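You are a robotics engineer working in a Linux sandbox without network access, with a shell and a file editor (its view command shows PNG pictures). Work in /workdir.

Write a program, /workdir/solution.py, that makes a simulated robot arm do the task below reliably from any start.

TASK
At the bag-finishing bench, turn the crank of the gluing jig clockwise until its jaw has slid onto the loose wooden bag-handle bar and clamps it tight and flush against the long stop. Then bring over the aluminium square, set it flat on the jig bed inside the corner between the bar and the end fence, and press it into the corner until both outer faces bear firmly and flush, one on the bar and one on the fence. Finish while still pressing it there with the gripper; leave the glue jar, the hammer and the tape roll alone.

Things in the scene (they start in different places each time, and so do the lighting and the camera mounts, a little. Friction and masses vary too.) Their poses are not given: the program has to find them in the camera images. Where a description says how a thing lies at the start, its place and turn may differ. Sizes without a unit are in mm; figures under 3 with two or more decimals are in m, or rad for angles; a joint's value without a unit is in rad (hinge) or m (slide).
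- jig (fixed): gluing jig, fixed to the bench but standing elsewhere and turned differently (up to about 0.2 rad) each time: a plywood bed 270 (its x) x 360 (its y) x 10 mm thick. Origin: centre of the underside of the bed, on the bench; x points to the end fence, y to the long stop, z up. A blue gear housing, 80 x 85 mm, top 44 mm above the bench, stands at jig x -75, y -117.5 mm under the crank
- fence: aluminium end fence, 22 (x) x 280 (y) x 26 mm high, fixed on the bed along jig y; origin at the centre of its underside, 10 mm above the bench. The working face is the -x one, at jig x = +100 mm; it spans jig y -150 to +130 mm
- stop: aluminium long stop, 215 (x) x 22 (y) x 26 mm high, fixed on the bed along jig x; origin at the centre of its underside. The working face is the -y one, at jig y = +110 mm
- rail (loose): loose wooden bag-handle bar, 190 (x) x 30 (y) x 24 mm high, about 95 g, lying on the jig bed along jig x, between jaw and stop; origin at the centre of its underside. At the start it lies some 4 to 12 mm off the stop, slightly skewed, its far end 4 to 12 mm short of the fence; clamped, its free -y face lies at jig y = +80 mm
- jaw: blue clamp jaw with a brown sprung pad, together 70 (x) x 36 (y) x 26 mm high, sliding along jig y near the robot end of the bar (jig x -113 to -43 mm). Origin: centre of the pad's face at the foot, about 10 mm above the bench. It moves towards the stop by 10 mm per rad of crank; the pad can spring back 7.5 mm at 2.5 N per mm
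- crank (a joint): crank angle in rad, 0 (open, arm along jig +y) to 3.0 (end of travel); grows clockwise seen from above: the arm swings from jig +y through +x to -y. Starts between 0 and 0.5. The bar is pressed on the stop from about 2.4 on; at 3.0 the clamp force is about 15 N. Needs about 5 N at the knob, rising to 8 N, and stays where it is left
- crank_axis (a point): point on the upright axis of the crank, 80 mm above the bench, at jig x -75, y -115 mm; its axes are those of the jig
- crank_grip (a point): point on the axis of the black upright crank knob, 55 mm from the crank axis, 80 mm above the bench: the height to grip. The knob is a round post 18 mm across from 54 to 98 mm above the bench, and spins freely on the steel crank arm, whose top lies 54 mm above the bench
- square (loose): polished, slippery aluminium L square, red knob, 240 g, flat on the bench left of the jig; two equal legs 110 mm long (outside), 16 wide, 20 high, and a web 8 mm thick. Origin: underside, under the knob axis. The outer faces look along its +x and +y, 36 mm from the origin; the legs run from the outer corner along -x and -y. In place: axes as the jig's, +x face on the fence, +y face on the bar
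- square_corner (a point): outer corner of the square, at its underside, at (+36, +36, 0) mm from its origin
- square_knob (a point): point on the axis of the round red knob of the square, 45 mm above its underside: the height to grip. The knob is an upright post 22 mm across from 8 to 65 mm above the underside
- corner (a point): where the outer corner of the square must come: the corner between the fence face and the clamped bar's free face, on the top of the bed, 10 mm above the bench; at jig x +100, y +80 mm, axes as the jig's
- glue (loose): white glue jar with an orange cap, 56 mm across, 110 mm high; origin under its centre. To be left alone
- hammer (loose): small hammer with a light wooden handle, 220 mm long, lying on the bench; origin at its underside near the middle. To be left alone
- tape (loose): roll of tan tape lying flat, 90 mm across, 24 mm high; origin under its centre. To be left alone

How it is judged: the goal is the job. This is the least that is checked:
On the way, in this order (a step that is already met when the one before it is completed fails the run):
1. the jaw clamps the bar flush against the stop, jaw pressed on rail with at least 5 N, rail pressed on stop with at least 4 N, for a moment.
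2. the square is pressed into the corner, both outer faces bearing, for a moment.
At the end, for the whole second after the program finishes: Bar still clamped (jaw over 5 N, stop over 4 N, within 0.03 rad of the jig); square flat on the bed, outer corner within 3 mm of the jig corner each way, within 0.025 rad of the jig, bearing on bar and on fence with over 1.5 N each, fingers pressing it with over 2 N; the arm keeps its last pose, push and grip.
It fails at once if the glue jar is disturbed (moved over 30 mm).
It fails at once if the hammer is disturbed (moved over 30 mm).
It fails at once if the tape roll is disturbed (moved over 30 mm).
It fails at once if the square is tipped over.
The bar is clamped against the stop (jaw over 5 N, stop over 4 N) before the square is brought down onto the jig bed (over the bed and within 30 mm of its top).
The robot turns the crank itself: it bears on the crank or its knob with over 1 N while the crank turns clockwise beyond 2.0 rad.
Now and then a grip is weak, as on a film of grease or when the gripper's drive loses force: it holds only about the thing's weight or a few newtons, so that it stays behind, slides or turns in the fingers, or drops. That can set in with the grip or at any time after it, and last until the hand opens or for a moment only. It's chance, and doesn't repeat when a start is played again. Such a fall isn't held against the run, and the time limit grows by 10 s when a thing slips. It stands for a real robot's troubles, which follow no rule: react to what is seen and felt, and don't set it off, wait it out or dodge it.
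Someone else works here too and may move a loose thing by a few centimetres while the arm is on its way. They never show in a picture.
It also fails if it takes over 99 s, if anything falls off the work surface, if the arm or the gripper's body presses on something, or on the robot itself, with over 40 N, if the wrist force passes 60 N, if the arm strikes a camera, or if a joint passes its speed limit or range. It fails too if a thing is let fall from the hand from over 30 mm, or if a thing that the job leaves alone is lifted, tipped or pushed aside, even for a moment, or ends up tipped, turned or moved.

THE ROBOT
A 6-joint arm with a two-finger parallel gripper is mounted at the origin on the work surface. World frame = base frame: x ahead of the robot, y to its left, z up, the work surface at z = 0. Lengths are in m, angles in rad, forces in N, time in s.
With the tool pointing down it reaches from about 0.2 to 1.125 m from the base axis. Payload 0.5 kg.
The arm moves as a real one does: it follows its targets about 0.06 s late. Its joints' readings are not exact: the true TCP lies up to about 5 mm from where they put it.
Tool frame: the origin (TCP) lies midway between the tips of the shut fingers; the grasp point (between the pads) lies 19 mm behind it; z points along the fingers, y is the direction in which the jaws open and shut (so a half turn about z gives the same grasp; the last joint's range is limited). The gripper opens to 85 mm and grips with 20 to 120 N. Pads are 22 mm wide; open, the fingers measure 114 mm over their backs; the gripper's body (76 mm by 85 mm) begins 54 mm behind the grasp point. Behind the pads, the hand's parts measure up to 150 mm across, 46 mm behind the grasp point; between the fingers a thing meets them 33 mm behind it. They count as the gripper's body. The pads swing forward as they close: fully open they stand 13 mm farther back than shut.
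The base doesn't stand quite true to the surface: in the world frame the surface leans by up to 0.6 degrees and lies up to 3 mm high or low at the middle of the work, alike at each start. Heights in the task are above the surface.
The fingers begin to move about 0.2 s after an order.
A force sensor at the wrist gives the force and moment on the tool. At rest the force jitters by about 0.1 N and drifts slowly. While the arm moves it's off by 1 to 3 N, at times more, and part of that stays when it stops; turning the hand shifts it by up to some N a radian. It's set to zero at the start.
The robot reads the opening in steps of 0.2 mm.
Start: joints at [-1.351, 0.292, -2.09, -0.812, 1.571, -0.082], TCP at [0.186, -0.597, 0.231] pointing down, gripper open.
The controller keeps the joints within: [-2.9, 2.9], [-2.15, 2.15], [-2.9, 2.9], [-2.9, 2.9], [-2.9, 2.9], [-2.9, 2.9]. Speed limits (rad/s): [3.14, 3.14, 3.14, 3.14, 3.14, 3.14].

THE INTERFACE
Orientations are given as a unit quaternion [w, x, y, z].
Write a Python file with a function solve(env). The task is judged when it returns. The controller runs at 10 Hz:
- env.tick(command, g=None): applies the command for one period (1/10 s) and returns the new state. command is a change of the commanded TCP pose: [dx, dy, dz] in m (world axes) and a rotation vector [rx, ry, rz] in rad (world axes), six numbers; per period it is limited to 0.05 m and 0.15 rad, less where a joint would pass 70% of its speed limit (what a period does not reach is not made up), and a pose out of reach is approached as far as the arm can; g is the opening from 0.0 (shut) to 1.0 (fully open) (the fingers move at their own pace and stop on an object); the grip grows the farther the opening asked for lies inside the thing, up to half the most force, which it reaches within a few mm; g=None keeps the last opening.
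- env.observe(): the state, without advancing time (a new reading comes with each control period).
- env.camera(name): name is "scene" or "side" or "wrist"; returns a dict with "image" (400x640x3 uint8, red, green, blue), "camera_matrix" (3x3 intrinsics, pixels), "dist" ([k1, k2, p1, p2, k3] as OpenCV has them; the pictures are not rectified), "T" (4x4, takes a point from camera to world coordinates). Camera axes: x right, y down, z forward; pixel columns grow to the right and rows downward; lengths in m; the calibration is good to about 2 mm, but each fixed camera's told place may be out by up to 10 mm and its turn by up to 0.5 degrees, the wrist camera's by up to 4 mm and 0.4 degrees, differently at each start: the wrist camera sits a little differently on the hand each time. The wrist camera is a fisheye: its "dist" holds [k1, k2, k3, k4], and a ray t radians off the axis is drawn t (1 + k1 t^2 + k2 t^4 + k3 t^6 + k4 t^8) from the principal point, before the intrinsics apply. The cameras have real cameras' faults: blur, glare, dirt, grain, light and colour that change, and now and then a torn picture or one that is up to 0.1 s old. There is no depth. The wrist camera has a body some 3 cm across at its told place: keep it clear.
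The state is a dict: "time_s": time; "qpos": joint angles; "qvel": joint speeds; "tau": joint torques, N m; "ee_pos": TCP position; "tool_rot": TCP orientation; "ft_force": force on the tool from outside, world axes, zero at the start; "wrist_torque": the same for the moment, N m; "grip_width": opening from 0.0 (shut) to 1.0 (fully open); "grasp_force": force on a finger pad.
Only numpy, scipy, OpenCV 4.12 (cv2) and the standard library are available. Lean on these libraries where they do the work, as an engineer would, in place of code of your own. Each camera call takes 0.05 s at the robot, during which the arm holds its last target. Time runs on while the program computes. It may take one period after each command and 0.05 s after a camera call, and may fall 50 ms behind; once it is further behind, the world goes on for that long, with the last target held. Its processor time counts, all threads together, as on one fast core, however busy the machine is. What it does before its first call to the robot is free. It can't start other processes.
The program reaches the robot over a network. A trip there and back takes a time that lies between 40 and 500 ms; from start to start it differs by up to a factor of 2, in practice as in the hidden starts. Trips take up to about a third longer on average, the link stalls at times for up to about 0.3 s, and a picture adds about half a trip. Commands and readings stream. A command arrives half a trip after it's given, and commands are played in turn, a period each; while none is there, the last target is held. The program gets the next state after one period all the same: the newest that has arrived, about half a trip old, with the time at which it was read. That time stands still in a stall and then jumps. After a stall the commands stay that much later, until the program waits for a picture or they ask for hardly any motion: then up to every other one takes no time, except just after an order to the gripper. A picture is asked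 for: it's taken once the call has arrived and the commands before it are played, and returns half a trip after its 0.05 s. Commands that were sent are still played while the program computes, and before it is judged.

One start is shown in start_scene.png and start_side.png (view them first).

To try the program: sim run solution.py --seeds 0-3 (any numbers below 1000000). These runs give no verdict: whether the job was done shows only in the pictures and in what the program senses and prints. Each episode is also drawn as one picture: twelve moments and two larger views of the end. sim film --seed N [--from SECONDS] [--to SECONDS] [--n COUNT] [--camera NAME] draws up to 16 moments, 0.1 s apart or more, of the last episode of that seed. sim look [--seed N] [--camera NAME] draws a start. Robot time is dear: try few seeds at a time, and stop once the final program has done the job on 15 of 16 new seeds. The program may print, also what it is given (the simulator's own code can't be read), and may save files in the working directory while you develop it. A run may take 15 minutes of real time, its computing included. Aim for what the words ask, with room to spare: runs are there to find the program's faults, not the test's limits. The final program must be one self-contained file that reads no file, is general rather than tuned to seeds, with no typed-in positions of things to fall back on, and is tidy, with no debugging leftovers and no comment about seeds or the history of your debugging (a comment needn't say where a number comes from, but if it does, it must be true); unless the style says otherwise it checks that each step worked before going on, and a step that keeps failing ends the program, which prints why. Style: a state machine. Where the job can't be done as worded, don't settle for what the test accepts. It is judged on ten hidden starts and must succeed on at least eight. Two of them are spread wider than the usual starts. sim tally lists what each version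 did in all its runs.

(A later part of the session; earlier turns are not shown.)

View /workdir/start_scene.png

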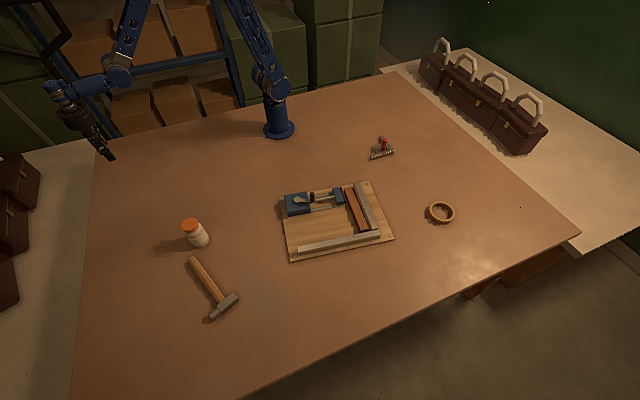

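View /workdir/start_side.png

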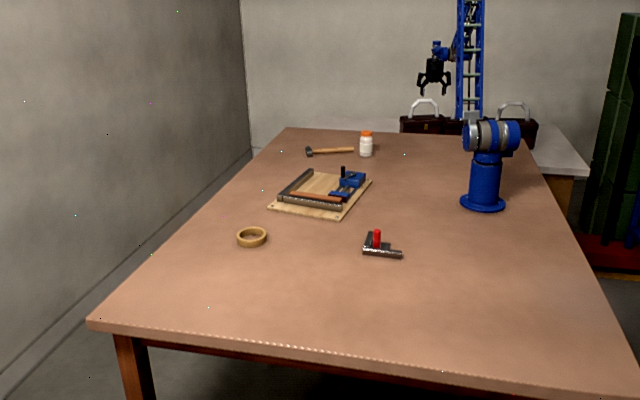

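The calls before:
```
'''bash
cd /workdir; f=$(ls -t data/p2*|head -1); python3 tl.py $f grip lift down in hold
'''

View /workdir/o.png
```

```text
grip 32.67 p [ 437.72  278.29   26.62] e [ 0.39 -0.44 -0.04] F [-0.64 -0.50 -0.13] Ft [-0.64 -0.50  0.14] M [ 0.02  0.01  0.01] w84.9/15.3 g0.0
grip 32.78 p [ 437.91  277.94   26.61] e [ 0.19 -0.10 -0.03] F [-0.79 -0.42 -0.01] Ft [-0.60 -0.66  0.02] M [ 0.02  0.00  0.00] w84.9/15.3 g0.0
grip 32.88 p [ 438.06  277.78   26.63] e [ 0.05  0.07 -0.06] F [-0.65 -0.45 -0.15] Ft [-0.59 -0.52  0.15] M [ 0.00 -0.02  0.01] w84.5/15.3 g0.0
grip 32.98 p [ 438.08  277.67   26.59] e [ 0.02  0.18 -0.02] F [-0.69 -0.44 -0.16] Ft [-0.60 -0.56  0.16] M [ 0.01  0.01 -0.01] w71.7/15.3 g0.0
grip 33.08 p [ 438.11  277.65   26.60] e [-0.01  0.20 -0.03] F [-0.62 -0.36 -0.00] Ft [-0.50 -0.52  0.01] M [ 0.04  0.01  0.02] w57.6/15.3 g0.0
grip 33.17 p [ 438.15  277.63   26.63] e [-0.04  0.22 -0.05] F [-0.64 -0.31 -0.02] Ft [-0.46 -0.54  0.02] M [ 0.00  0.02 -0.01] w43.8/15.3 g0.0
grip 33.27 p [ 437.76  277.40   26.48] e [ 0.35  0.45  0.10] F [-0.60 -0.37  0.05] Ft [-0.51 -0.49 -0.04] M [-0.00  0.02  0.00] w28.0/15.3 g0.0
grip 33.38 p [ 437.94  277.36   26.66] e [ 0.16  0.49 -0.08] F [-1.01 -0.46  3.19] Ft [-0.75 -0.85 -3.18] M [-0.03 -0.08 -0.01] w20.4/15.3 g58.6
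grip 33.48 p [ 437.90  277.33   26.65] e [ 0.20  0.51 -0.07] F [-0.85 -0.51  2.39] Ft [-0.75 -0.68 -2.38] M [-0.04 -0.12  0.00] w20.4/15.3 g58.6
grip 33.58 p [ 437.91  277.35   26.65] e [ 0.19  0.50 -0.07] F [-0.73 -0.49  2.47] Ft [-0.71 -0.57 -2.46] M [-0.04 -0.11  0.00] w20.4/15.3 g58.6
grip 33.68 p [ 437.92  277.35   26.65] e [ 0.19  0.50 -0.07] F [-0.76 -0.49  2.43] Ft [-0.71 -0.60 -2.42] M [-0.03 -0.12 -0.01] w20.4/15.3 g58.6
grip 33.78 p [ 437.91  277.35   26.65] e [ 0.19  0.50 -0.07] F [-0.77 -0.48  2.43] Ft [-0.70 -0.61 -2.43] M [-0.02 -0.11 -0.02] w20.4/15.3 g58.6
grip 33.88 p [ 437.93  277.36   26.66] e [ 0.17  0.49 -0.08] F [-0.79 -0.47  2.39] Ft [-0.69 -0.64 -2.38] M [-0.03 -0.11 -0.00] w20.4/15.3 g58.6
grip 33.98 p [ 437.89  277.34   26.62] e [ 0.21  0.51 -0.04] F [-0.75 -0.45  2.46] Ft [-0.67 -0.61 -2.45] M [-0.03 -0.13  0.00] w20.4/15.3 g58.6
lift 34.27 p [ 437.92  277.33   26.63] e [ 0.18  0.67  6.63] F [-0.76 -0.50  2.45] Ft [-0.72 -0.60 -2.44] M [-0.02 -0.12  0.00] w20.4/15.3 g58.6
lift 34.38 p [ 436.85  276.83   27.45] e [  1.25   1.58  24.53] F [-1.29 -0.54 -3.82] Ft [-0.76 -1.12  3.83] M [ 0.01  0.06  0.00] w20.4/15.3 g58.6
lift 34.47 p [ 435.61  276.19   35.44] e [  2.49   2.81  43.60] F [-0.83 -0.23 -4.25] Ft [-0.31 -0.74  4.26] M [ 0.03  0.02 -0.00] w20.4/15.3 g58.7
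lift 34.58 p [ 433.44  275.05   59.66] e [  4.65   4.61  49.42] F [-0.75 -0.95 -3.51] Ft [-1.00 -0.48  3.55] M [ 0.00  0.02  0.02] w20.4/15.3 g58.7
lift 34.68 p [ 432.55  274.64   87.85] e [  5.54   5.62  48.29] F [-0.78 -0.22 -3.11] Ft [-0.32 -0.68  3.12] M [ 0.02 -0.00  0.00] w20.4/15.3 g58.7
lift 34.77 p [ 433.55  275.12  115.22] e [  4.54   5.55  39.64] F [-0.49 -0.52 -2.52] Ft [-0.56 -0.33  2.54] M [ 0.03 -0.03  0.01] w20.4/15.3 g58.7
lift 34.88 p [ 434.66  275.70  142.05] e [  3.43   5.11  19.49] F [ 0.17  0.18 -1.11] Ft [ 0.25  0.12  1.11] M [ 0.05 -0.03 -0.00] w20.4/15.3 g58.8
lift 34.98 p [ 435.45  276.11  156.32] e [ 2.64  4.71  5.23] F [-0.25 -0.09 -1.48] Ft [-0.11 -0.22  1.48] M [ 0.04 -0.01 -0.01] w20.4/15.3 g58.8
lift 35.08 p [ 436.21  276.50  160.08] e [ 1.88  4.32  1.46] F [-0.83 -0.23 -2.09] Ft [-0.38 -0.75  2.10] M [ 0.03 -0.01 -0.00] w20.4/15.3 g58.8
lift 35.18 p [ 436.92  277.19  160.62] e [ 1.17  3.63  0.93] F [-0.73 -0.55 -2.60] Ft [-0.66 -0.58  2.61] M [ 0.01  0.02  0.00] w20.4/15.3 g58.7
down 41.17 p [586.64 -50.15  52.23] e [-0.01  0.12 -0.95] F [-0.18 -0.09 -2.60] Ft [-0.11  0.21  2.60] M [ 0.01  0.03 -0.01] w20.4/15.3 g58.8
down 41.26 p [586.64 -50.16  52.23] e [-0.02  0.13 -0.94] F [-0.22 -0.13 -2.64] Ft [-0.11  0.26  2.64] M [ 0.01  0.02 -0.01] w20.4/15.3 g58.8
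down 41.38 p [586.73 -50.18  52.29] e [-0.10  0.15 -1.51] F [-0.25 -0.10 -2.60] Ft [-0.15  0.26  2.59] M [ 0.02  0.04  0.00] w20.4/15.3 g58.8
down 41.48 p [586.87 -50.19  52.40] e [-0.24  0.15 -1.62] F [-0.20 -0.14 -2.60] Ft [-0.09  0.26  2.60] M [ 0.01  0.03 -0.00] w20.4/15.3 g58.8
down 41.57 p [586.95 -50.22  52.13] e [-0.31  0.18 -1.85] F [-0.20  0.06 -2.51] Ft [-0.22  0.11  2.51] M [ 0.01  0.03 -0.00] w20.4/15.3 g58.8
down 41.67 p [586.79 -50.18  51.58] e [-0.15  0.15 -1.30] F [-0.24  0.00 -2.57] Ft [-0.22  0.18  2.56] M [ 0.01  0.01 -0.01] w20.4/15.3 g58.8
down 41.77 p [586.79 -50.17  51.06] e [-0.15  0.14 -1.28] F [-0.28 -0.04 -2.67] Ft [-0.22  0.23  2.67] M [ 0.02  0.02 -0.01] w20.4/15.3 g58.8
down 41.88 p [586.72 -50.16  50.78] e [-0.08  0.12 -1.00] F [-0.17 -0.17 -2.37] Ft [-0.04  0.25  2.37] M [ 0.02  0.01 -0.01] w20.4/15.3 g58.8
down 41.98 p [586.80 -50.18  50.45] e [-0.15  0.14 -1.17] F [-0.21  0.01 -2.47] Ft [-0.20  0.16  2.46] M [ 0.02  0.03  0.01] w20.4/15.3 g58.8
down 42.07 p [586.76 -50.19  50.31] e [-0.11  0.15 -1.02] F [-0.17 -0.19 -2.33] Ft [-0.03  0.27  2.32] M [ 0.02  0.01 -0.01] w20.4/15.3 g58.8
down 42.17 p [586.80 -50.18  49.91] e [-0.14  0.15 -1.13] F [-0.24 -0.08 -2.61] Ft [-0.16  0.24  2.61] M [ 0.02  0.02 -0.00] w20.4/15.3 g58.8
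down 42.27 p [586.80 -50.16  49.80] e [-0.14  0.12 -1.01] F [-0.44 -0.09 -2.45] Ft [-0.29  0.38  2.44] M [ 0.03  0.01 -0.00] w20.4/15.3 g58.8
down 42.35 p [586.62 -50.16  49.44] e [ 0.04  0.11 -1.16] F [-0.33  0.08 -2.59] Ft [-0.33  0.19  2.59] M [ 0.03  0.03  0.00] w20.4/15.3 g58.8
down 42.48 p [586.26 -50.09  49.08] e [ 0.40  0.05 -0.80] F [-0.16  0.07 -2.44] Ft [-0.19  0.07  2.43] M [ 0.03  0.01  0.00] w20.4/15.3 g58.8
down 42.57 p [586.31 -50.10  48.76] e [ 0.35  0.06 -0.97] F [-0.16  0.20 -2.51] Ft [-0.29 -0.02  2.50] M [ 0.03  0.01 -0.00] w20.4/15.3 g58.8
down 42.66 p [586.31 -50.12  48.63] e [ 0.35  0.07 -0.85] F [-0.11  0.25 -2.34] Ft [-0.29 -0.09  2.33] M [ 0.02  0.02  0.01] w20.4/15.3 g58.8
down 42.77 p [586.34 -50.11  48.24] e [ 0.34  0.06 -0.96] F [-0.12  0.18 -2.60] Ft [-0.25 -0.03  2.59] M [ 0.03  0.01 -0.02] w20.4/15.3 g58.8
down 42.88 p [586.30 -50.10  48.10] e [ 0.37  0.05 -0.82] F [-0.00  0.14 -2.54] Ft [-0.13 -0.09  2.54] M [ 0.01  0.01  0.01] w20.4/15.3 g58.8
down 42.98 p [586.37 -50.10  47.78] e [ 0.31  0.05 -1.00] F [-0.20  0.21 -2.66] Ft [-0.32 -0.00  2.65] M [ 0.02  0.02 -0.02] w20.4/15.3 g58.8
down 43.08 p [586.32 -50.10  47.59] e [ 0.36  0.05 -0.81] F [-0.22  0.17 -2.53] Ft [-0.31  0.04  2.53] M [ 0.02  0.01  0.00] w20.4/15.3 g58.8
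down 43.17 p [586.38 -50.12  47.29] e [ 0.30  0.07 -1.01] F [-0.03  0.16 -2.42] Ft [-0.17 -0.08  2.42] M [ 0.02  0.02 -0.01] w20.4/15.3 g58.8
down 43.27 p [586.34 -50.08  47.11] e [ 0.34  0.03 -0.83] F [-0.03  0.10 -2.28] Ft [-0.12 -0.04  2.28] M [ 0.00  0.01  0.01] w20.4/15.3 g58.8
down 43.38 p [586.41 -50.11  46.78] e [ 0.28  0.06 -0.99] F [-0.34  0.05 -2.60] Ft [-0.32  0.21  2.59] M [ 0.02  0.01  0.00] w20.4/15.3 g58.8
down 43.48 p [586.37 -50.12  46.61] e [ 0.32  0.07 -0.83] F [-0.19  0.09 -2.34] Ft [-0.23  0.08  2.33] M [ 0.00  0.02 -0.01] w20.4/15.3 g58.8
down 43.58 p [586.44 -50.13  46.28] e [ 0.26  0.07 -0.99] F [-0.19  0.11 -2.45] Ft [-0.25  0.06  2.45] M [ 0.02  0.01  0.00] w20.4/15.3 g58.8
down 43.67 p [586.39 -50.11  46.13] e [ 0.31  0.05 -0.84] F [-0.14  0.04 -2.52] Ft [-0.17  0.08  2.52] M [ 0.01  0.01  0.01] w20.4/15.3 g58.8
down 43.77 p [586.46 -50.12  45.79] e [ 0.24  0.07 -1.01] F [-0.42  0.07 -2.58] Ft [-0.39  0.25  2.57] M [ 0.03  0.03  0.01] w20.4/15.3 g58.8
down 43.88 p [586.41 -50.11  45.62] e [ 0.30  0.05 -0.84] F [-0.31  0.08 -2.51] Ft [-0.32  0.16  2.50] M [ 0.01  0.01 -0.00] w20.4/15.3 g58.8
down 43.98 p [586.47 -50.11  45.30] e [ 0.24  0.05 -1.01] F [-0.32 -0.02 -2.47] Ft [-0.26  0.25  2.47] M [ 0.02  0.02  0.00] w20.4/15.3 g58.8
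down 44.07 p [586.46 -50.12  45.17] e [ 0.25  0.06 -0.89] F [-0.34  0.07 -2.46] Ft [-0.33  0.19  2.45] M [ 0.02  0.01  0.01] w20.4/15.3 g58.8
down 44.17 p [586.48 -50.14  44.78] e [ 0.24  0.08 -1.00] F [-0.31  0.14 -2.65] Ft [-0.36  0.13  2.64] M [ 0.02  0.02 -0.00] w20.4/15.3 g58.8
down 44.27 p [586.46 -50.13  44.66] e [ 0.26  0.07 -0.87] F [-0.14  0.15 -2.47] Ft [-0.24  0.00  2.47] M [ 0.01  0.01 -0.02] w20.4/15.3 g58.8
down 44.38 p [586.51 -50.11  44.30] e [ 0.21  0.05 -1.02] F [-0.20  0.05 -2.49] Ft [-0.21  0.12  2.48] M [ 0.02  0.02 -0.00] w20.4/15.3 g58.8
down 44.45 p [586.49 -50.12  44.20] e [ 0.23  0.06 -0.92] F [-0.31  0.08 -2.40] Ft [-0.31  0.17  2.40] M [ 0.03  0.02 -0.00] w20.4/15.3 g58.8
down 44.58 p [586.53 -50.14  43.80] e [ 0.20  0.07 -1.02] F [-0.36  0.18 -2.64] Ft [-0.42  0.13  2.64] M [ 0.02  0.03 -0.00] w20.4/15.3 g58.8
down 44.67 p [586.49 -50.12  43.63] e [ 0.24  0.06 -0.85] F [-0.21  0.17 -2.57] Ft [-0.30  0.04  2.56] M [ 0.02  0.01  0.01] w20.4/15.3 g58.8
down 44.77 p [586.55 -50.14  43.32] e [ 0.19  0.07 -1.03] F [-0.21  0.24 -2.59] Ft [-0.35 -0.02  2.59] M [ 0.02  0.03  0.01] w20.4/15.3 g58.8
down 44.88 p [586.49 -50.14  43.14] e [ 0.24  0.07 -0.86] F [-0.10  0.11 -2.48] Ft [-0.18 -0.00  2.48] M [ 0.02  0.00  0.01] w20.4/15.3 g58.8
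down 44.98 p [586.54 -50.12  42.80] e [ 0.20  0.06 -1.02] F [-0.36  0.12 -2.69] Ft [-0.38  0.17  2.69] M [ 0.02  0.03  0.00] w20.4/15.3 g58.8
down 45.08 p [586.55 -50.13  42.68] e [ 0.19  0.07 -0.89] F [-0.22  0.09 -2.40] Ft [-0.25  0.10  2.40] M [ 0.01  0.01  0.01] w20.4/15.3 g58.8
down 45.17 p [586.59 -50.16  42.35] e [ 0.16  0.09 -1.06] F [-0.20  0.08 -2.69] Ft [-0.24  0.09  2.68] M [ 0.01  0.00 -0.00] w20.4/15.3 g58.8
down 45.27 p [586.53 -50.14  42.15] e [ 0.22  0.07 -0.87] F [-0.04  0.08 -2.63] Ft [-0.12 -0.01  2.63] M [ 0.01  0.03 -0.01] w20.4/15.3 g58.8
down 45.36 p [586.62 -50.13  41.89] e [ 0.13  0.06 -1.11] F [-0.03  0.13 -2.64] Ft [-0.15 -0.06  2.64] M [ 0.02  0.01 -0.00] w20.4/15.3 g58.8
down 45.48 p [586.57 -50.14  41.67] e [ 0.19  0.07 -0.88] F [-0.18  0.22 -2.48] Ft [-0.32 -0.02  2.47] M [ 0.02  0.02  0.00] w20.4/15.3 g58.8
down 45.58 p [586.64 -50.16  41.34] e [ 0.12  0.08 -1.06] F [-0.24  0.10 -2.41] Ft [-0.27  0.10  2.40] M [ 0.02  0.03 -0.00] w20.4/15.3 g58.8
down 45.67 p [586.60 -50.17  41.22] e [ 0.16  0.10 -0.94] F [-0.19 -0.06 -2.01] Ft [-0.12  0.18  2.01] M [ 0.01  0.04  0.01] w20.4/15.3 g58.8
down 45.77 p [586.76 -50.19  41.04] e [ 0.01  0.11 -1.26] F [-0.22 -0.15 -0.80] Ft [-0.07  0.26  0.80] M [ 0.03  0.16  0.01] w20.4/15.3 g59.0
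down 45.87 p [586.76 -50.19  41.02] e [ 0.00  0.11 -1.24] F [-0.27 -0.08 -0.66] Ft [-0.15  0.24  0.65] M [ 0.03  0.17  0.01] w20.4/15.3 g59.0
down 45.97 p [586.88 -50.23  40.81] e [-0.10  0.15 -1.53] F [-0.42 -0.25  0.50] Ft [-0.12  0.47 -0.51] M [ 0.03  0.28  0.03] w20.4/15.3 g59.2
down 46.08 p [586.94 -50.22  40.69] e [-0.17  0.14 -1.40] F [-0.29 -0.35  1.61] Ft [ 0.05  0.45 -1.62] M [ 0.03  0.30  0.04] w20.4/15.3 g59.3
down 46.17 p [587.09 -50.26  40.46] e [-0.31  0.18 -1.68] F [-0.13 -0.69  3.21] Ft [ 0.43  0.57 -3.21] M [ 0.03  0.37  0.03] w20.4/15.3 g59.5
down 46.27 p [587.13 -50.27  40.38] e [-0.35  0.19 -1.60] F [ 0.26 -0.87  4.14] Ft [ 0.85  0.43 -4.13] M [ 0.00  0.34  0.03] w20.4/15.3 g59.6
down 46.38 p [587.30 -50.28  40.16] e [-0.52  0.20 -1.37] F [-0.21 -0.83  5.68] Ft [ 0.51  0.71 -5.68] M [ 0.05  0.54  0.06] w20.4/15.3 g59.8
down 46.46 p [587.31 -50.31  40.12] e [-0.53  0.23 -1.34] F [-0.47 -0.75  5.86] Ft [ 0.26  0.83 -5.86] M [ 0.07  0.61  0.04] w20.4/15.3 g59.8
down 46.58 p [587.31 -50.30  40.10] e [-0.53  0.22 -1.32] F [-0.50 -0.75  5.72] Ft [ 0.24  0.85 -5.72] M [ 0.08  0.62  0.04] w20.4/15.3 g59.8
down 46.67 p [587.32 -50.31  40.11] e [-0.54  0.23 -1.33] F [-0.56 -0.77  5.70] Ft [ 0.21  0.90 -5.70] M [ 0.08  0.62  0.05] w20.4/15.3 g59.8
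down 46.76 p [587.31 -50.29  40.09] e [-0.53  0.21 -1.30] F [-0.47 -0.71  5.76] Ft [ 0.24  0.81 -5.76] M [ 0.08  0.61  0.05] w20.4/15.3 g59.8
down 46.87 p [587.30 -50.30  40.11] e [-0.52  0.22 -1.33] F [-0.46 -0.72  5.74] Ft [ 0.25  0.80 -5.74] M [ 0.07  0.61  0.04] w20.4/15.3 g59.8
down 46.97 p [587.28 -50.30  40.07] e [-0.50  0.22 -1.28] F [-0.42 -0.81  5.73] Ft [ 0.34  0.84 -5.73] M [ 0.07  0.60  0.05] w20.4/15.3 g59.8
down 47.07 p [587.33 -50.30  40.13] e [-0.55  0.22 -1.34] F [-0.49 -0.86  5.71] Ft [ 0.33  0.92 -5.71] M [ 0.07  0.61  0.04] w20.4/15.3 g59.8
down 47.17 p [587.33 -50.31  40.12] e [-0.56  0.23 -1.34] F [-0.50 -0.75  5.70] Ft [ 0.25  0.85 -5.70] M [ 0.07  0.62  0.05] w20.4/15.3 g59.8
down 47.27 p [587.32 -50.30  40.12] e [-0.54  0.22 -1.34] F [-0.46 -0.76  5.71] Ft [ 0.28  0.83 -5.71] M [ 0.07  0.60  0.05] w20.4/15.3 g59.8
down 47.38 p [587.31 -50.29  40.10] e [-0.53  0.21 -1.31] F [-0.52 -0.81  5.77] Ft [ 0.27  0.91 -5.78] M [ 0.08  0.61  0.06] w20.4/15.3 g59.8
down 47.47 p [587.30 -50.30  40.08] e [-0.53  0.22 -1.30] F [-0.45 -0.75  5.71] Ft [ 0.27  0.82 -5.71] M [ 0.07  0.61  0.05] w20.4/15.3 g59.8
in 47.57 p [587.34 -50.30  40.12] e [-0.07  0.73 -1.33] F [-0.51 -0.78  5.67] Ft [ 0.26  0.88 -5.67] M [ 0.07  0.62  0.05] w20.4/15.3 g59.8
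in 47.67 p [587.33 -50.31  40.12] e [-0.06  0.74 -1.33] F [-0.51 -0.78  5.69] Ft [ 0.25  0.88 -5.70] M [ 0.08  0.61  0.05] w20.4/15.3 g59.8
in 47.77 p [587.35 -50.30  40.10] e [ 0.40  1.25 -1.31] F [-1.47 -0.23  5.10] Ft [-0.83  1.14 -5.12] M [ 0.16  0.79  0.05] w20.4/15.3 g59.8
in 47.86 p [587.32 -50.29  40.07] e [ 0.43  1.24 -1.28] F [-1.51 -0.28  5.09] Ft [-0.82  1.20 -5.11] M [ 0.16  0.79  0.06] w20.4/15.3 g59.8
in 47.98 p [587.34 -50.27  40.08] e [ 0.89  1.74 -1.28] F [-1.55 -0.28  5.09] Ft [-0.86  1.24 -5.11] M [ 0.15  0.81  0.06] w20.4/15.3 g59.8
in 48.08 p [587.37 -50.25  40.09] e [ 0.86  1.72 -1.29] F [-2.29  0.02  4.58] Ft [-1.61  1.53 -4.62] M [ 0.22  0.91  0.07] w20.4/15.3 g59.7
in 48.17 p [587.92 -50.31  40.03] e [ 0.79  2.29 -1.23] F [-2.39  0.03  5.45] Ft [-1.67  1.58 -5.49] M [ 0.23  0.97  0.05] w20.4/15.3 g59.8
in 48.27 p [588.28 -50.35  39.93] e [ 0.44  2.33 -1.13] F [-2.57  0.20  6.56] Ft [-1.90  1.57 -6.60] M [ 0.32  1.04  0.06] w20.4/15.3 g59.9
in 48.38 p [588.70 -50.36  39.96] e [ 0.50  2.85 -1.15] F [-2.32  0.55  6.29] Ft [-1.96  1.15 -6.33] M [ 0.32  1.02  0.04] w20.4/15.3 g59.9
in 48.48 p [588.77 -50.37  39.92] e [ 0.43  2.87 -1.12] F [-2.55  0.45  6.69] Ft [-2.05  1.37 -6.74] M [ 0.33  1.07  0.05] w20.4/15.3 g59.9
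in 48.58 p [589.10 -50.43  39.91] e [ 0.59  3.44 -1.10] F [-2.37  0.64  6.37] Ft [-2.06  1.12 -6.41] M [ 0.36  1.01  0.04] w20.4/15.3 g59.9
in 48.67 p [589.20 -50.44  39.93] e [ 0.49  3.45 -1.12] F [-2.88  0.57  6.78] Ft [-2.37  1.51 -6.83] M [ 0.37  1.10  0.04] w20.4/15.3 g59.9
in 48.77 p [589.55 -50.49  39.94] e [ 0.62  4.01 -1.13] F [-2.40  0.62  6.42] Ft [-2.06  1.15 -6.46] M [ 0.37  1.03  0.04] w20.4/15.3 g59.9
in 48.88 p [589.64 -50.50  39.93] e [ 0.53  4.03 -1.12] F [-2.85  0.58  6.83] Ft [-2.35  1.49 -6.88] M [ 0.36  1.09  0.05] w20.4/15.3 g59.9
in 48.98 p [590.00 -50.58  39.95] e [ 0.66  4.62 -1.14] F [-2.29  0.59  6.41] Ft [-1.96  1.10 -6.45] M [ 0.36  1.02  0.03] w20.4/15.3 g59.9
in 49.08 p [590.06 -50.58  39.93] e [ 0.60  4.62 -1.11] F [-2.81  0.53  6.88] Ft [-2.29  1.50 -6.93] M [ 0.37  1.10  0.06] w20.4/15.3 g59.9
in 49.17 p [590.57 -50.33  40.03] e [ 0.57  4.89 -1.21] F [-2.12 -0.31  6.27] Ft [-1.21  1.64 -6.31] M [ 0.20  1.01  0.07] w20.4/15.3 g59.9
in 49.27 p [590.71 -50.24  40.00] e [ 0.43  4.80 -1.18] F [-2.21 -0.55  6.56] Ft [-1.11  1.87 -6.59] M [ 0.16  1.02  0.09] w20.4/15.3 g59.9
in 49.37 p [591.14 -49.96  40.05] e [ 0.49  5.03 -1.23] F [-2.16 -0.45  6.32] Ft [-1.15  1.76 -6.35] M [ 0.13  0.98  0.08] w20.4/15.3 g59.9
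in 49.48 p [591.29 -49.88  40.04] e [ 0.34  4.95 -1.22] F [-2.10 -0.74  6.59] Ft [-0.90  1.93 -6.62] M [ 0.07  0.98  0.10] w20.4/15.3 g59.9
in 49.57 p [591.71 -49.54  40.08] e [ 0.40  5.12 -1.25] F [-1.86 -0.73  6.13] Ft [-0.74  1.76 -6.16] M [ 0.08  0.95  0.11] w20.4/15.3 g59.9
in 49.66 p [591.82 -49.46  40.08] e [ 0.29  5.04 -1.26] F [-1.98 -1.16  6.33] Ft [-0.53  2.16 -6.35] M [ 0.02  0.98  0.09] w20.4/15.3 g59.9
in 49.77 p [592.28 -49.08  40.10] e [ 0.31  5.18 -1.26] F [-1.82 -0.92  6.06] Ft [-0.58  1.87 -6.09] M [ 0.06  0.93  0.10] w20.4/15.3 g59.9
in 49.86 p [592.37 -49.00  40.11] e [ 0.22  5.10 -1.28] F [-2.01 -1.30  6.14] Ft [-0.45  2.28 -6.17] M [ 0.02  0.96  0.11] w20.4/15.3 g59.9
in 49.98 p [592.78 -48.62  40.12] e [ 0.30  5.24 -1.28] F [-2.24 -1.66  6.26] Ft [-0.37  2.70 -6.29] M [-0.09  1.04  0.09] w20.4/15.3 g59.9
in 50.07 p [592.77 -48.61  40.10] e [ 0.30  5.23 -1.27] F [-2.17 -1.69  6.31] Ft [-0.30  2.68 -6.34] M [-0.11  1.01  0.09] w20.4/15.3 g60.0
in 50.16 p [592.78 -48.50  40.05] e [ 0.78  5.63 -1.21] F [-3.20 -2.48  6.92] Ft [-0.49  3.96 -6.96] M [-0.28  1.22  0.10] w20.4/15.3 g60.0
in 50.26 p [592.83 -48.46  40.06] e [ 0.73  5.59 -1.22] F [-3.34 -2.64  6.99] Ft [-0.48  4.16 -7.03] M [-0.28  1.24  0.10] w20.4/15.3 g60.1
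in 50.36 p [592.84 -48.39  40.04] e [ 1.21  6.04 -1.20] F [-5.00 -3.09  8.46] Ft [-1.35  5.63 -8.53] M [-0.36  1.47  0.11] w20.4/15.3 g60.2
in 50.46 p [592.83 -48.38  40.03] e [ 1.21  6.03 -1.19] F [-4.89 -3.26  8.68] Ft [-1.15  5.67 -8.74] M [-0.36  1.48  0.10] w20.4/15.3 g60.2
in 50.57 p [592.82 -48.35  40.01] e [ 1.70  6.51 -1.16] F [-7.16 -4.11 11.10] Ft [ -2.15   7.86 -11.18] M [-0.49  1.81  0.11] w20.4/15.3 g60.4
in 50.67 p [592.84 -48.33  40.02] e [ 1.69  6.49 -1.17] F [-6.87 -4.05 11.04] Ft [ -1.98   7.62 -11.11] M [-0.50  1.81  0.11] w20.4/15.3 g60.4
in 50.77 p [592.84 -48.31  40.00] e [ 2.18  6.99 -1.15] F [-9.10 -5.04 13.50] Ft [ -2.86   9.87 -13.60] M [-0.61  2.13  0.12] w20.4/15.3 g60.6
in 50.86 p [592.84 -48.34  40.01] e [ 2.17  7.02 -1.16] F [-9.08 -4.85 13.42] Ft [ -2.98   9.72 -13.52] M [-0.62  2.13  0.13] w20.4/15.3 g60.6
in 50.97 p [592.84 -48.30  40.02] e [ 2.66  7.50 -1.16] F [-11.05  -5.99  15.75] Ft [ -3.58  11.91 -15.85] M [-0.74  2.42  0.12] w20.4/15.3 g60.9
in 51.08 p [592.85 -48.29  39.99] e [ 2.65  7.48 -1.14] F [-11.07  -5.80  15.81] Ft [ -3.71  11.79 -15.91] M [-0.73  2.43  0.13] w20.4/15.3 g60.8
in 51.17 p [592.86 -48.31  40.01] e [ 3.12  8.01 -1.15] F [-13.31  -6.89  18.19] Ft [ -4.52  14.14 -18.30] M [-0.86  2.73  0.14] w20.4/15.3 g61.1
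in 51.26 p [592.87 -48.30  40.03] e [ 3.11  8.00 -1.17] F [-13.03  -6.88  18.26] Ft [ -4.33  13.94 -18.37] M [-0.85  2.74  0.14] w20.4/15.3 g61.1
in 51.38 p [592.87 -48.29  40.02] e [ 3.60  8.51 -1.16] F [-15.14  -7.84  20.60] Ft [ -5.14  16.11 -20.71] M [-0.97  3.05  0.15] w20.4/15.3 g61.4
in 51.47 p [592.86 -48.28  39.98] e [ 3.60  8.50 -1.12] F [-15.05  -7.74  20.55] Ft [ -5.14  15.98 -20.67] M [-0.97  3.05  0.17] w20.4/15.3 g61.3
hold 51.56 p [592.85 -48.24  40.00] e [ 3.61  8.46 -1.13] F [-17.06  -8.45  22.73] Ft [ -6.05  17.90 -22.85] M [-1.08  3.35  0.16] w20.4/15.3 g61.6
hold 51.67 p [592.86 -48.24  40.02] e [ 3.60  8.47 -1.16] F [-17.21  -8.51  22.84] Ft [ -6.11  18.05 -22.96] M [-1.09  3.36  0.16] w20.4/15.3 g61.6
hold 51.77 p [592.86 -48.23  39.98] e [ 3.61  8.45 -1.12] F [-17.19  -8.49  22.88] Ft [ -6.11  18.02 -23.00] M [-1.10  3.38  0.16] w20.4/15.3 g61.6
hold 51.87 p [592.87 -48.26  39.99] e [ 3.60  8.49 -1.12] F [-17.16  -8.53  22.93] Ft [ -6.07  18.03 -23.05] M [-1.08  3.37  0.17] w20.4/15.3 g61.6
hold 51.98 p [592.86 -48.24  40.00] e [ 3.61  8.46 -1.13] F [-17.11  -8.53  22.89] Ft [ -6.03  18.00 -23.00] M [-1.10  3.37  0.16] w20.4/15.3 g61.6
hold 52.07 p [592.86 -48.26  39.98] e [ 3.60  8.48 -1.12] F [-17.20  -8.51  22.88] Ft [ -6.11  18.04 -23.00] M [-1.11  3.37  0.16] w20.4/15.3 g61.6
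hold 52.17 p [592.88 -48.24  40.01] e [ 3.58  8.46 -1.14] F [-17.20  -8.44  23.02] Ft [ -6.16  17.99 -23.15] M [-1.09  3.36  0.16] w20.4/15.3 g61.6
hold 52.27 p [592.86 -48.25  39.99] e [ 3.61  8.47 -1.13] F [-17.13  -8.53  22.86] Ft [ -6.05  18.01 -22.97] M [-1.09  3.38  0.15] w20.4/15.3 g61.6
hold 52.37 p [592.86 -48.25  40.01] e [ 3.61  8.47 -1.14] F [-17.22  -8.51  22.86] Ft [ -6.12  18.05 -22.98] M [-1.09  3.38  0.17] w20.4/15.3 g61.6
hold 52.46 p [592.87 -48.24  40.00] e [ 3.60  8.46 -1.14] F [-17.18  -8.52  22.96] Ft [ -6.09  18.04 -23.08] M [-1.08  3.37  0.16] w20.4/15.3 g61.6
hold 52.57 p [592.85 -48.25  39.99] e [ 3.61  8.47 -1.12] F [-17.19  -8.52  22.92] Ft [ -6.10  18.04 -23.04] M [-1.09  3.38  0.16] w20.4/15.3 g61.6
hold 52.67 p [592.87 -48.25  40.01] e [ 3.59  8.47 -1.14] F [-17.19  -8.53  22.90] Ft [ -6.09  18.05 -23.02] M [-1.09  3.37  0.15] w20.4/15.3 g61.6
hold 52.77 p [592.89 -48.26  40.02] e [ 3.58  8.48 -1.16] F [-17.13  -8.55  22.91] Ft [ -6.03  18.02 -23.03] M [-1.09  3.37  0.15] w20.4/15.3 g61.6
hold 52.85 p [592.85 -48.25  39.98] e [ 3.62  8.47 -1.12] F [-17.18  -8.43  22.87] Ft [ -6.14  17.97 -22.99] M [-1.09  3.38  0.16] w20.4/15.3 g61.6
hold 52.98 p [592.89 -48.27  40.02] e [ 3.58  8.49 -1.16] F [-17.14  -8.49  22.91] Ft [ -6.08  17.98 -23.03] M [-1.09  3.38  0.15] w20.4/15.3 g61.6
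hold 53.08 p [592.87 -48.24  40.00] e [ 3.60  8.46 -1.14] F [-17.14  -8.50  22.92] Ft [ -6.07  17.99 -23.04] M [-1.08  3.38  0.15] w20.4/15.3 g61.6
hold 53.16 p [592.88 -48.24  40.01] e [ 3.59  8.46 -1.15] F [-17.04  -8.52  22.91] Ft [ -5.98  17.94 -23.03] M [-1.10  3.37  0.15] w20.4/15.3 g61.6
hold 53.27 p [592.86 -48.26  39.99] e [ 3.61  8.48 -1.12] F [-17.06  -8.56  22.94] Ft [ -5.97  17.98 -23.05] M [-1.10  3.38  0.16] w20.4/15.3 g61.6
hold 53.38 p [592.86 -48.26  39.98] e [ 3.61  8.48 -1.11] F [-17.13  -8.45  22.88] Ft [ -6.10  17.94 -23.00] M [-1.10  3.37  0.15] w20.4/15.3 g61.6
hold 53.48 p [592.86 -48.24  39.98] e [ 3.61  8.46 -1.12] F [-17.17  -8.53  22.91] Ft [ -6.08  18.03 -23.03] M [-1.09  3.37  0.15] w20.4/15.3 g61.6
hold 53.58 p [592.87 -48.25  40.00] e [ 3.60  8.47 -1.13] F [-17.17  -8.52  22.93] Ft [ -6.08  18.02 -23.05] M [-1.09  3.38  0.17] w20.4/15.3 g61.6
hold 53.67 p [592.89 -48.26  40.00] e [ 3.57  8.48 -1.14] F [-17.14  -8.47  22.90] Ft [ -6.09  17.97 -23.01] M [-1.09  3.39  0.16] w20.4/15.3 g61.6
hold 53.77 p [592.87 -48.25  39.99] e [ 3.60  8.47 -1.13] F [-17.13  -8.53  22.86] Ft [ -6.05  18.01 -22.98] M [-1.09  3.38  0.15] w20.4/15.3 g61.6
hold 53.88 p [592.88 -48.26  40.01] e [ 3.58  8.48 -1.14] F [-17.19  -8.55  22.89] Ft [ -6.07  18.07 -23.01] M [-1.09  3.38  0.16] w20.4/15.3 g61.6
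hold 53.98 p [592.88 -48.24  40.01] e [ 3.58  8.46 -1.14] F [-17.14  -8.56  22.90] Ft [ -6.03  18.03 -23.02] M [-1.10  3.38  0.16] w20.4/15.3 g61.6
```

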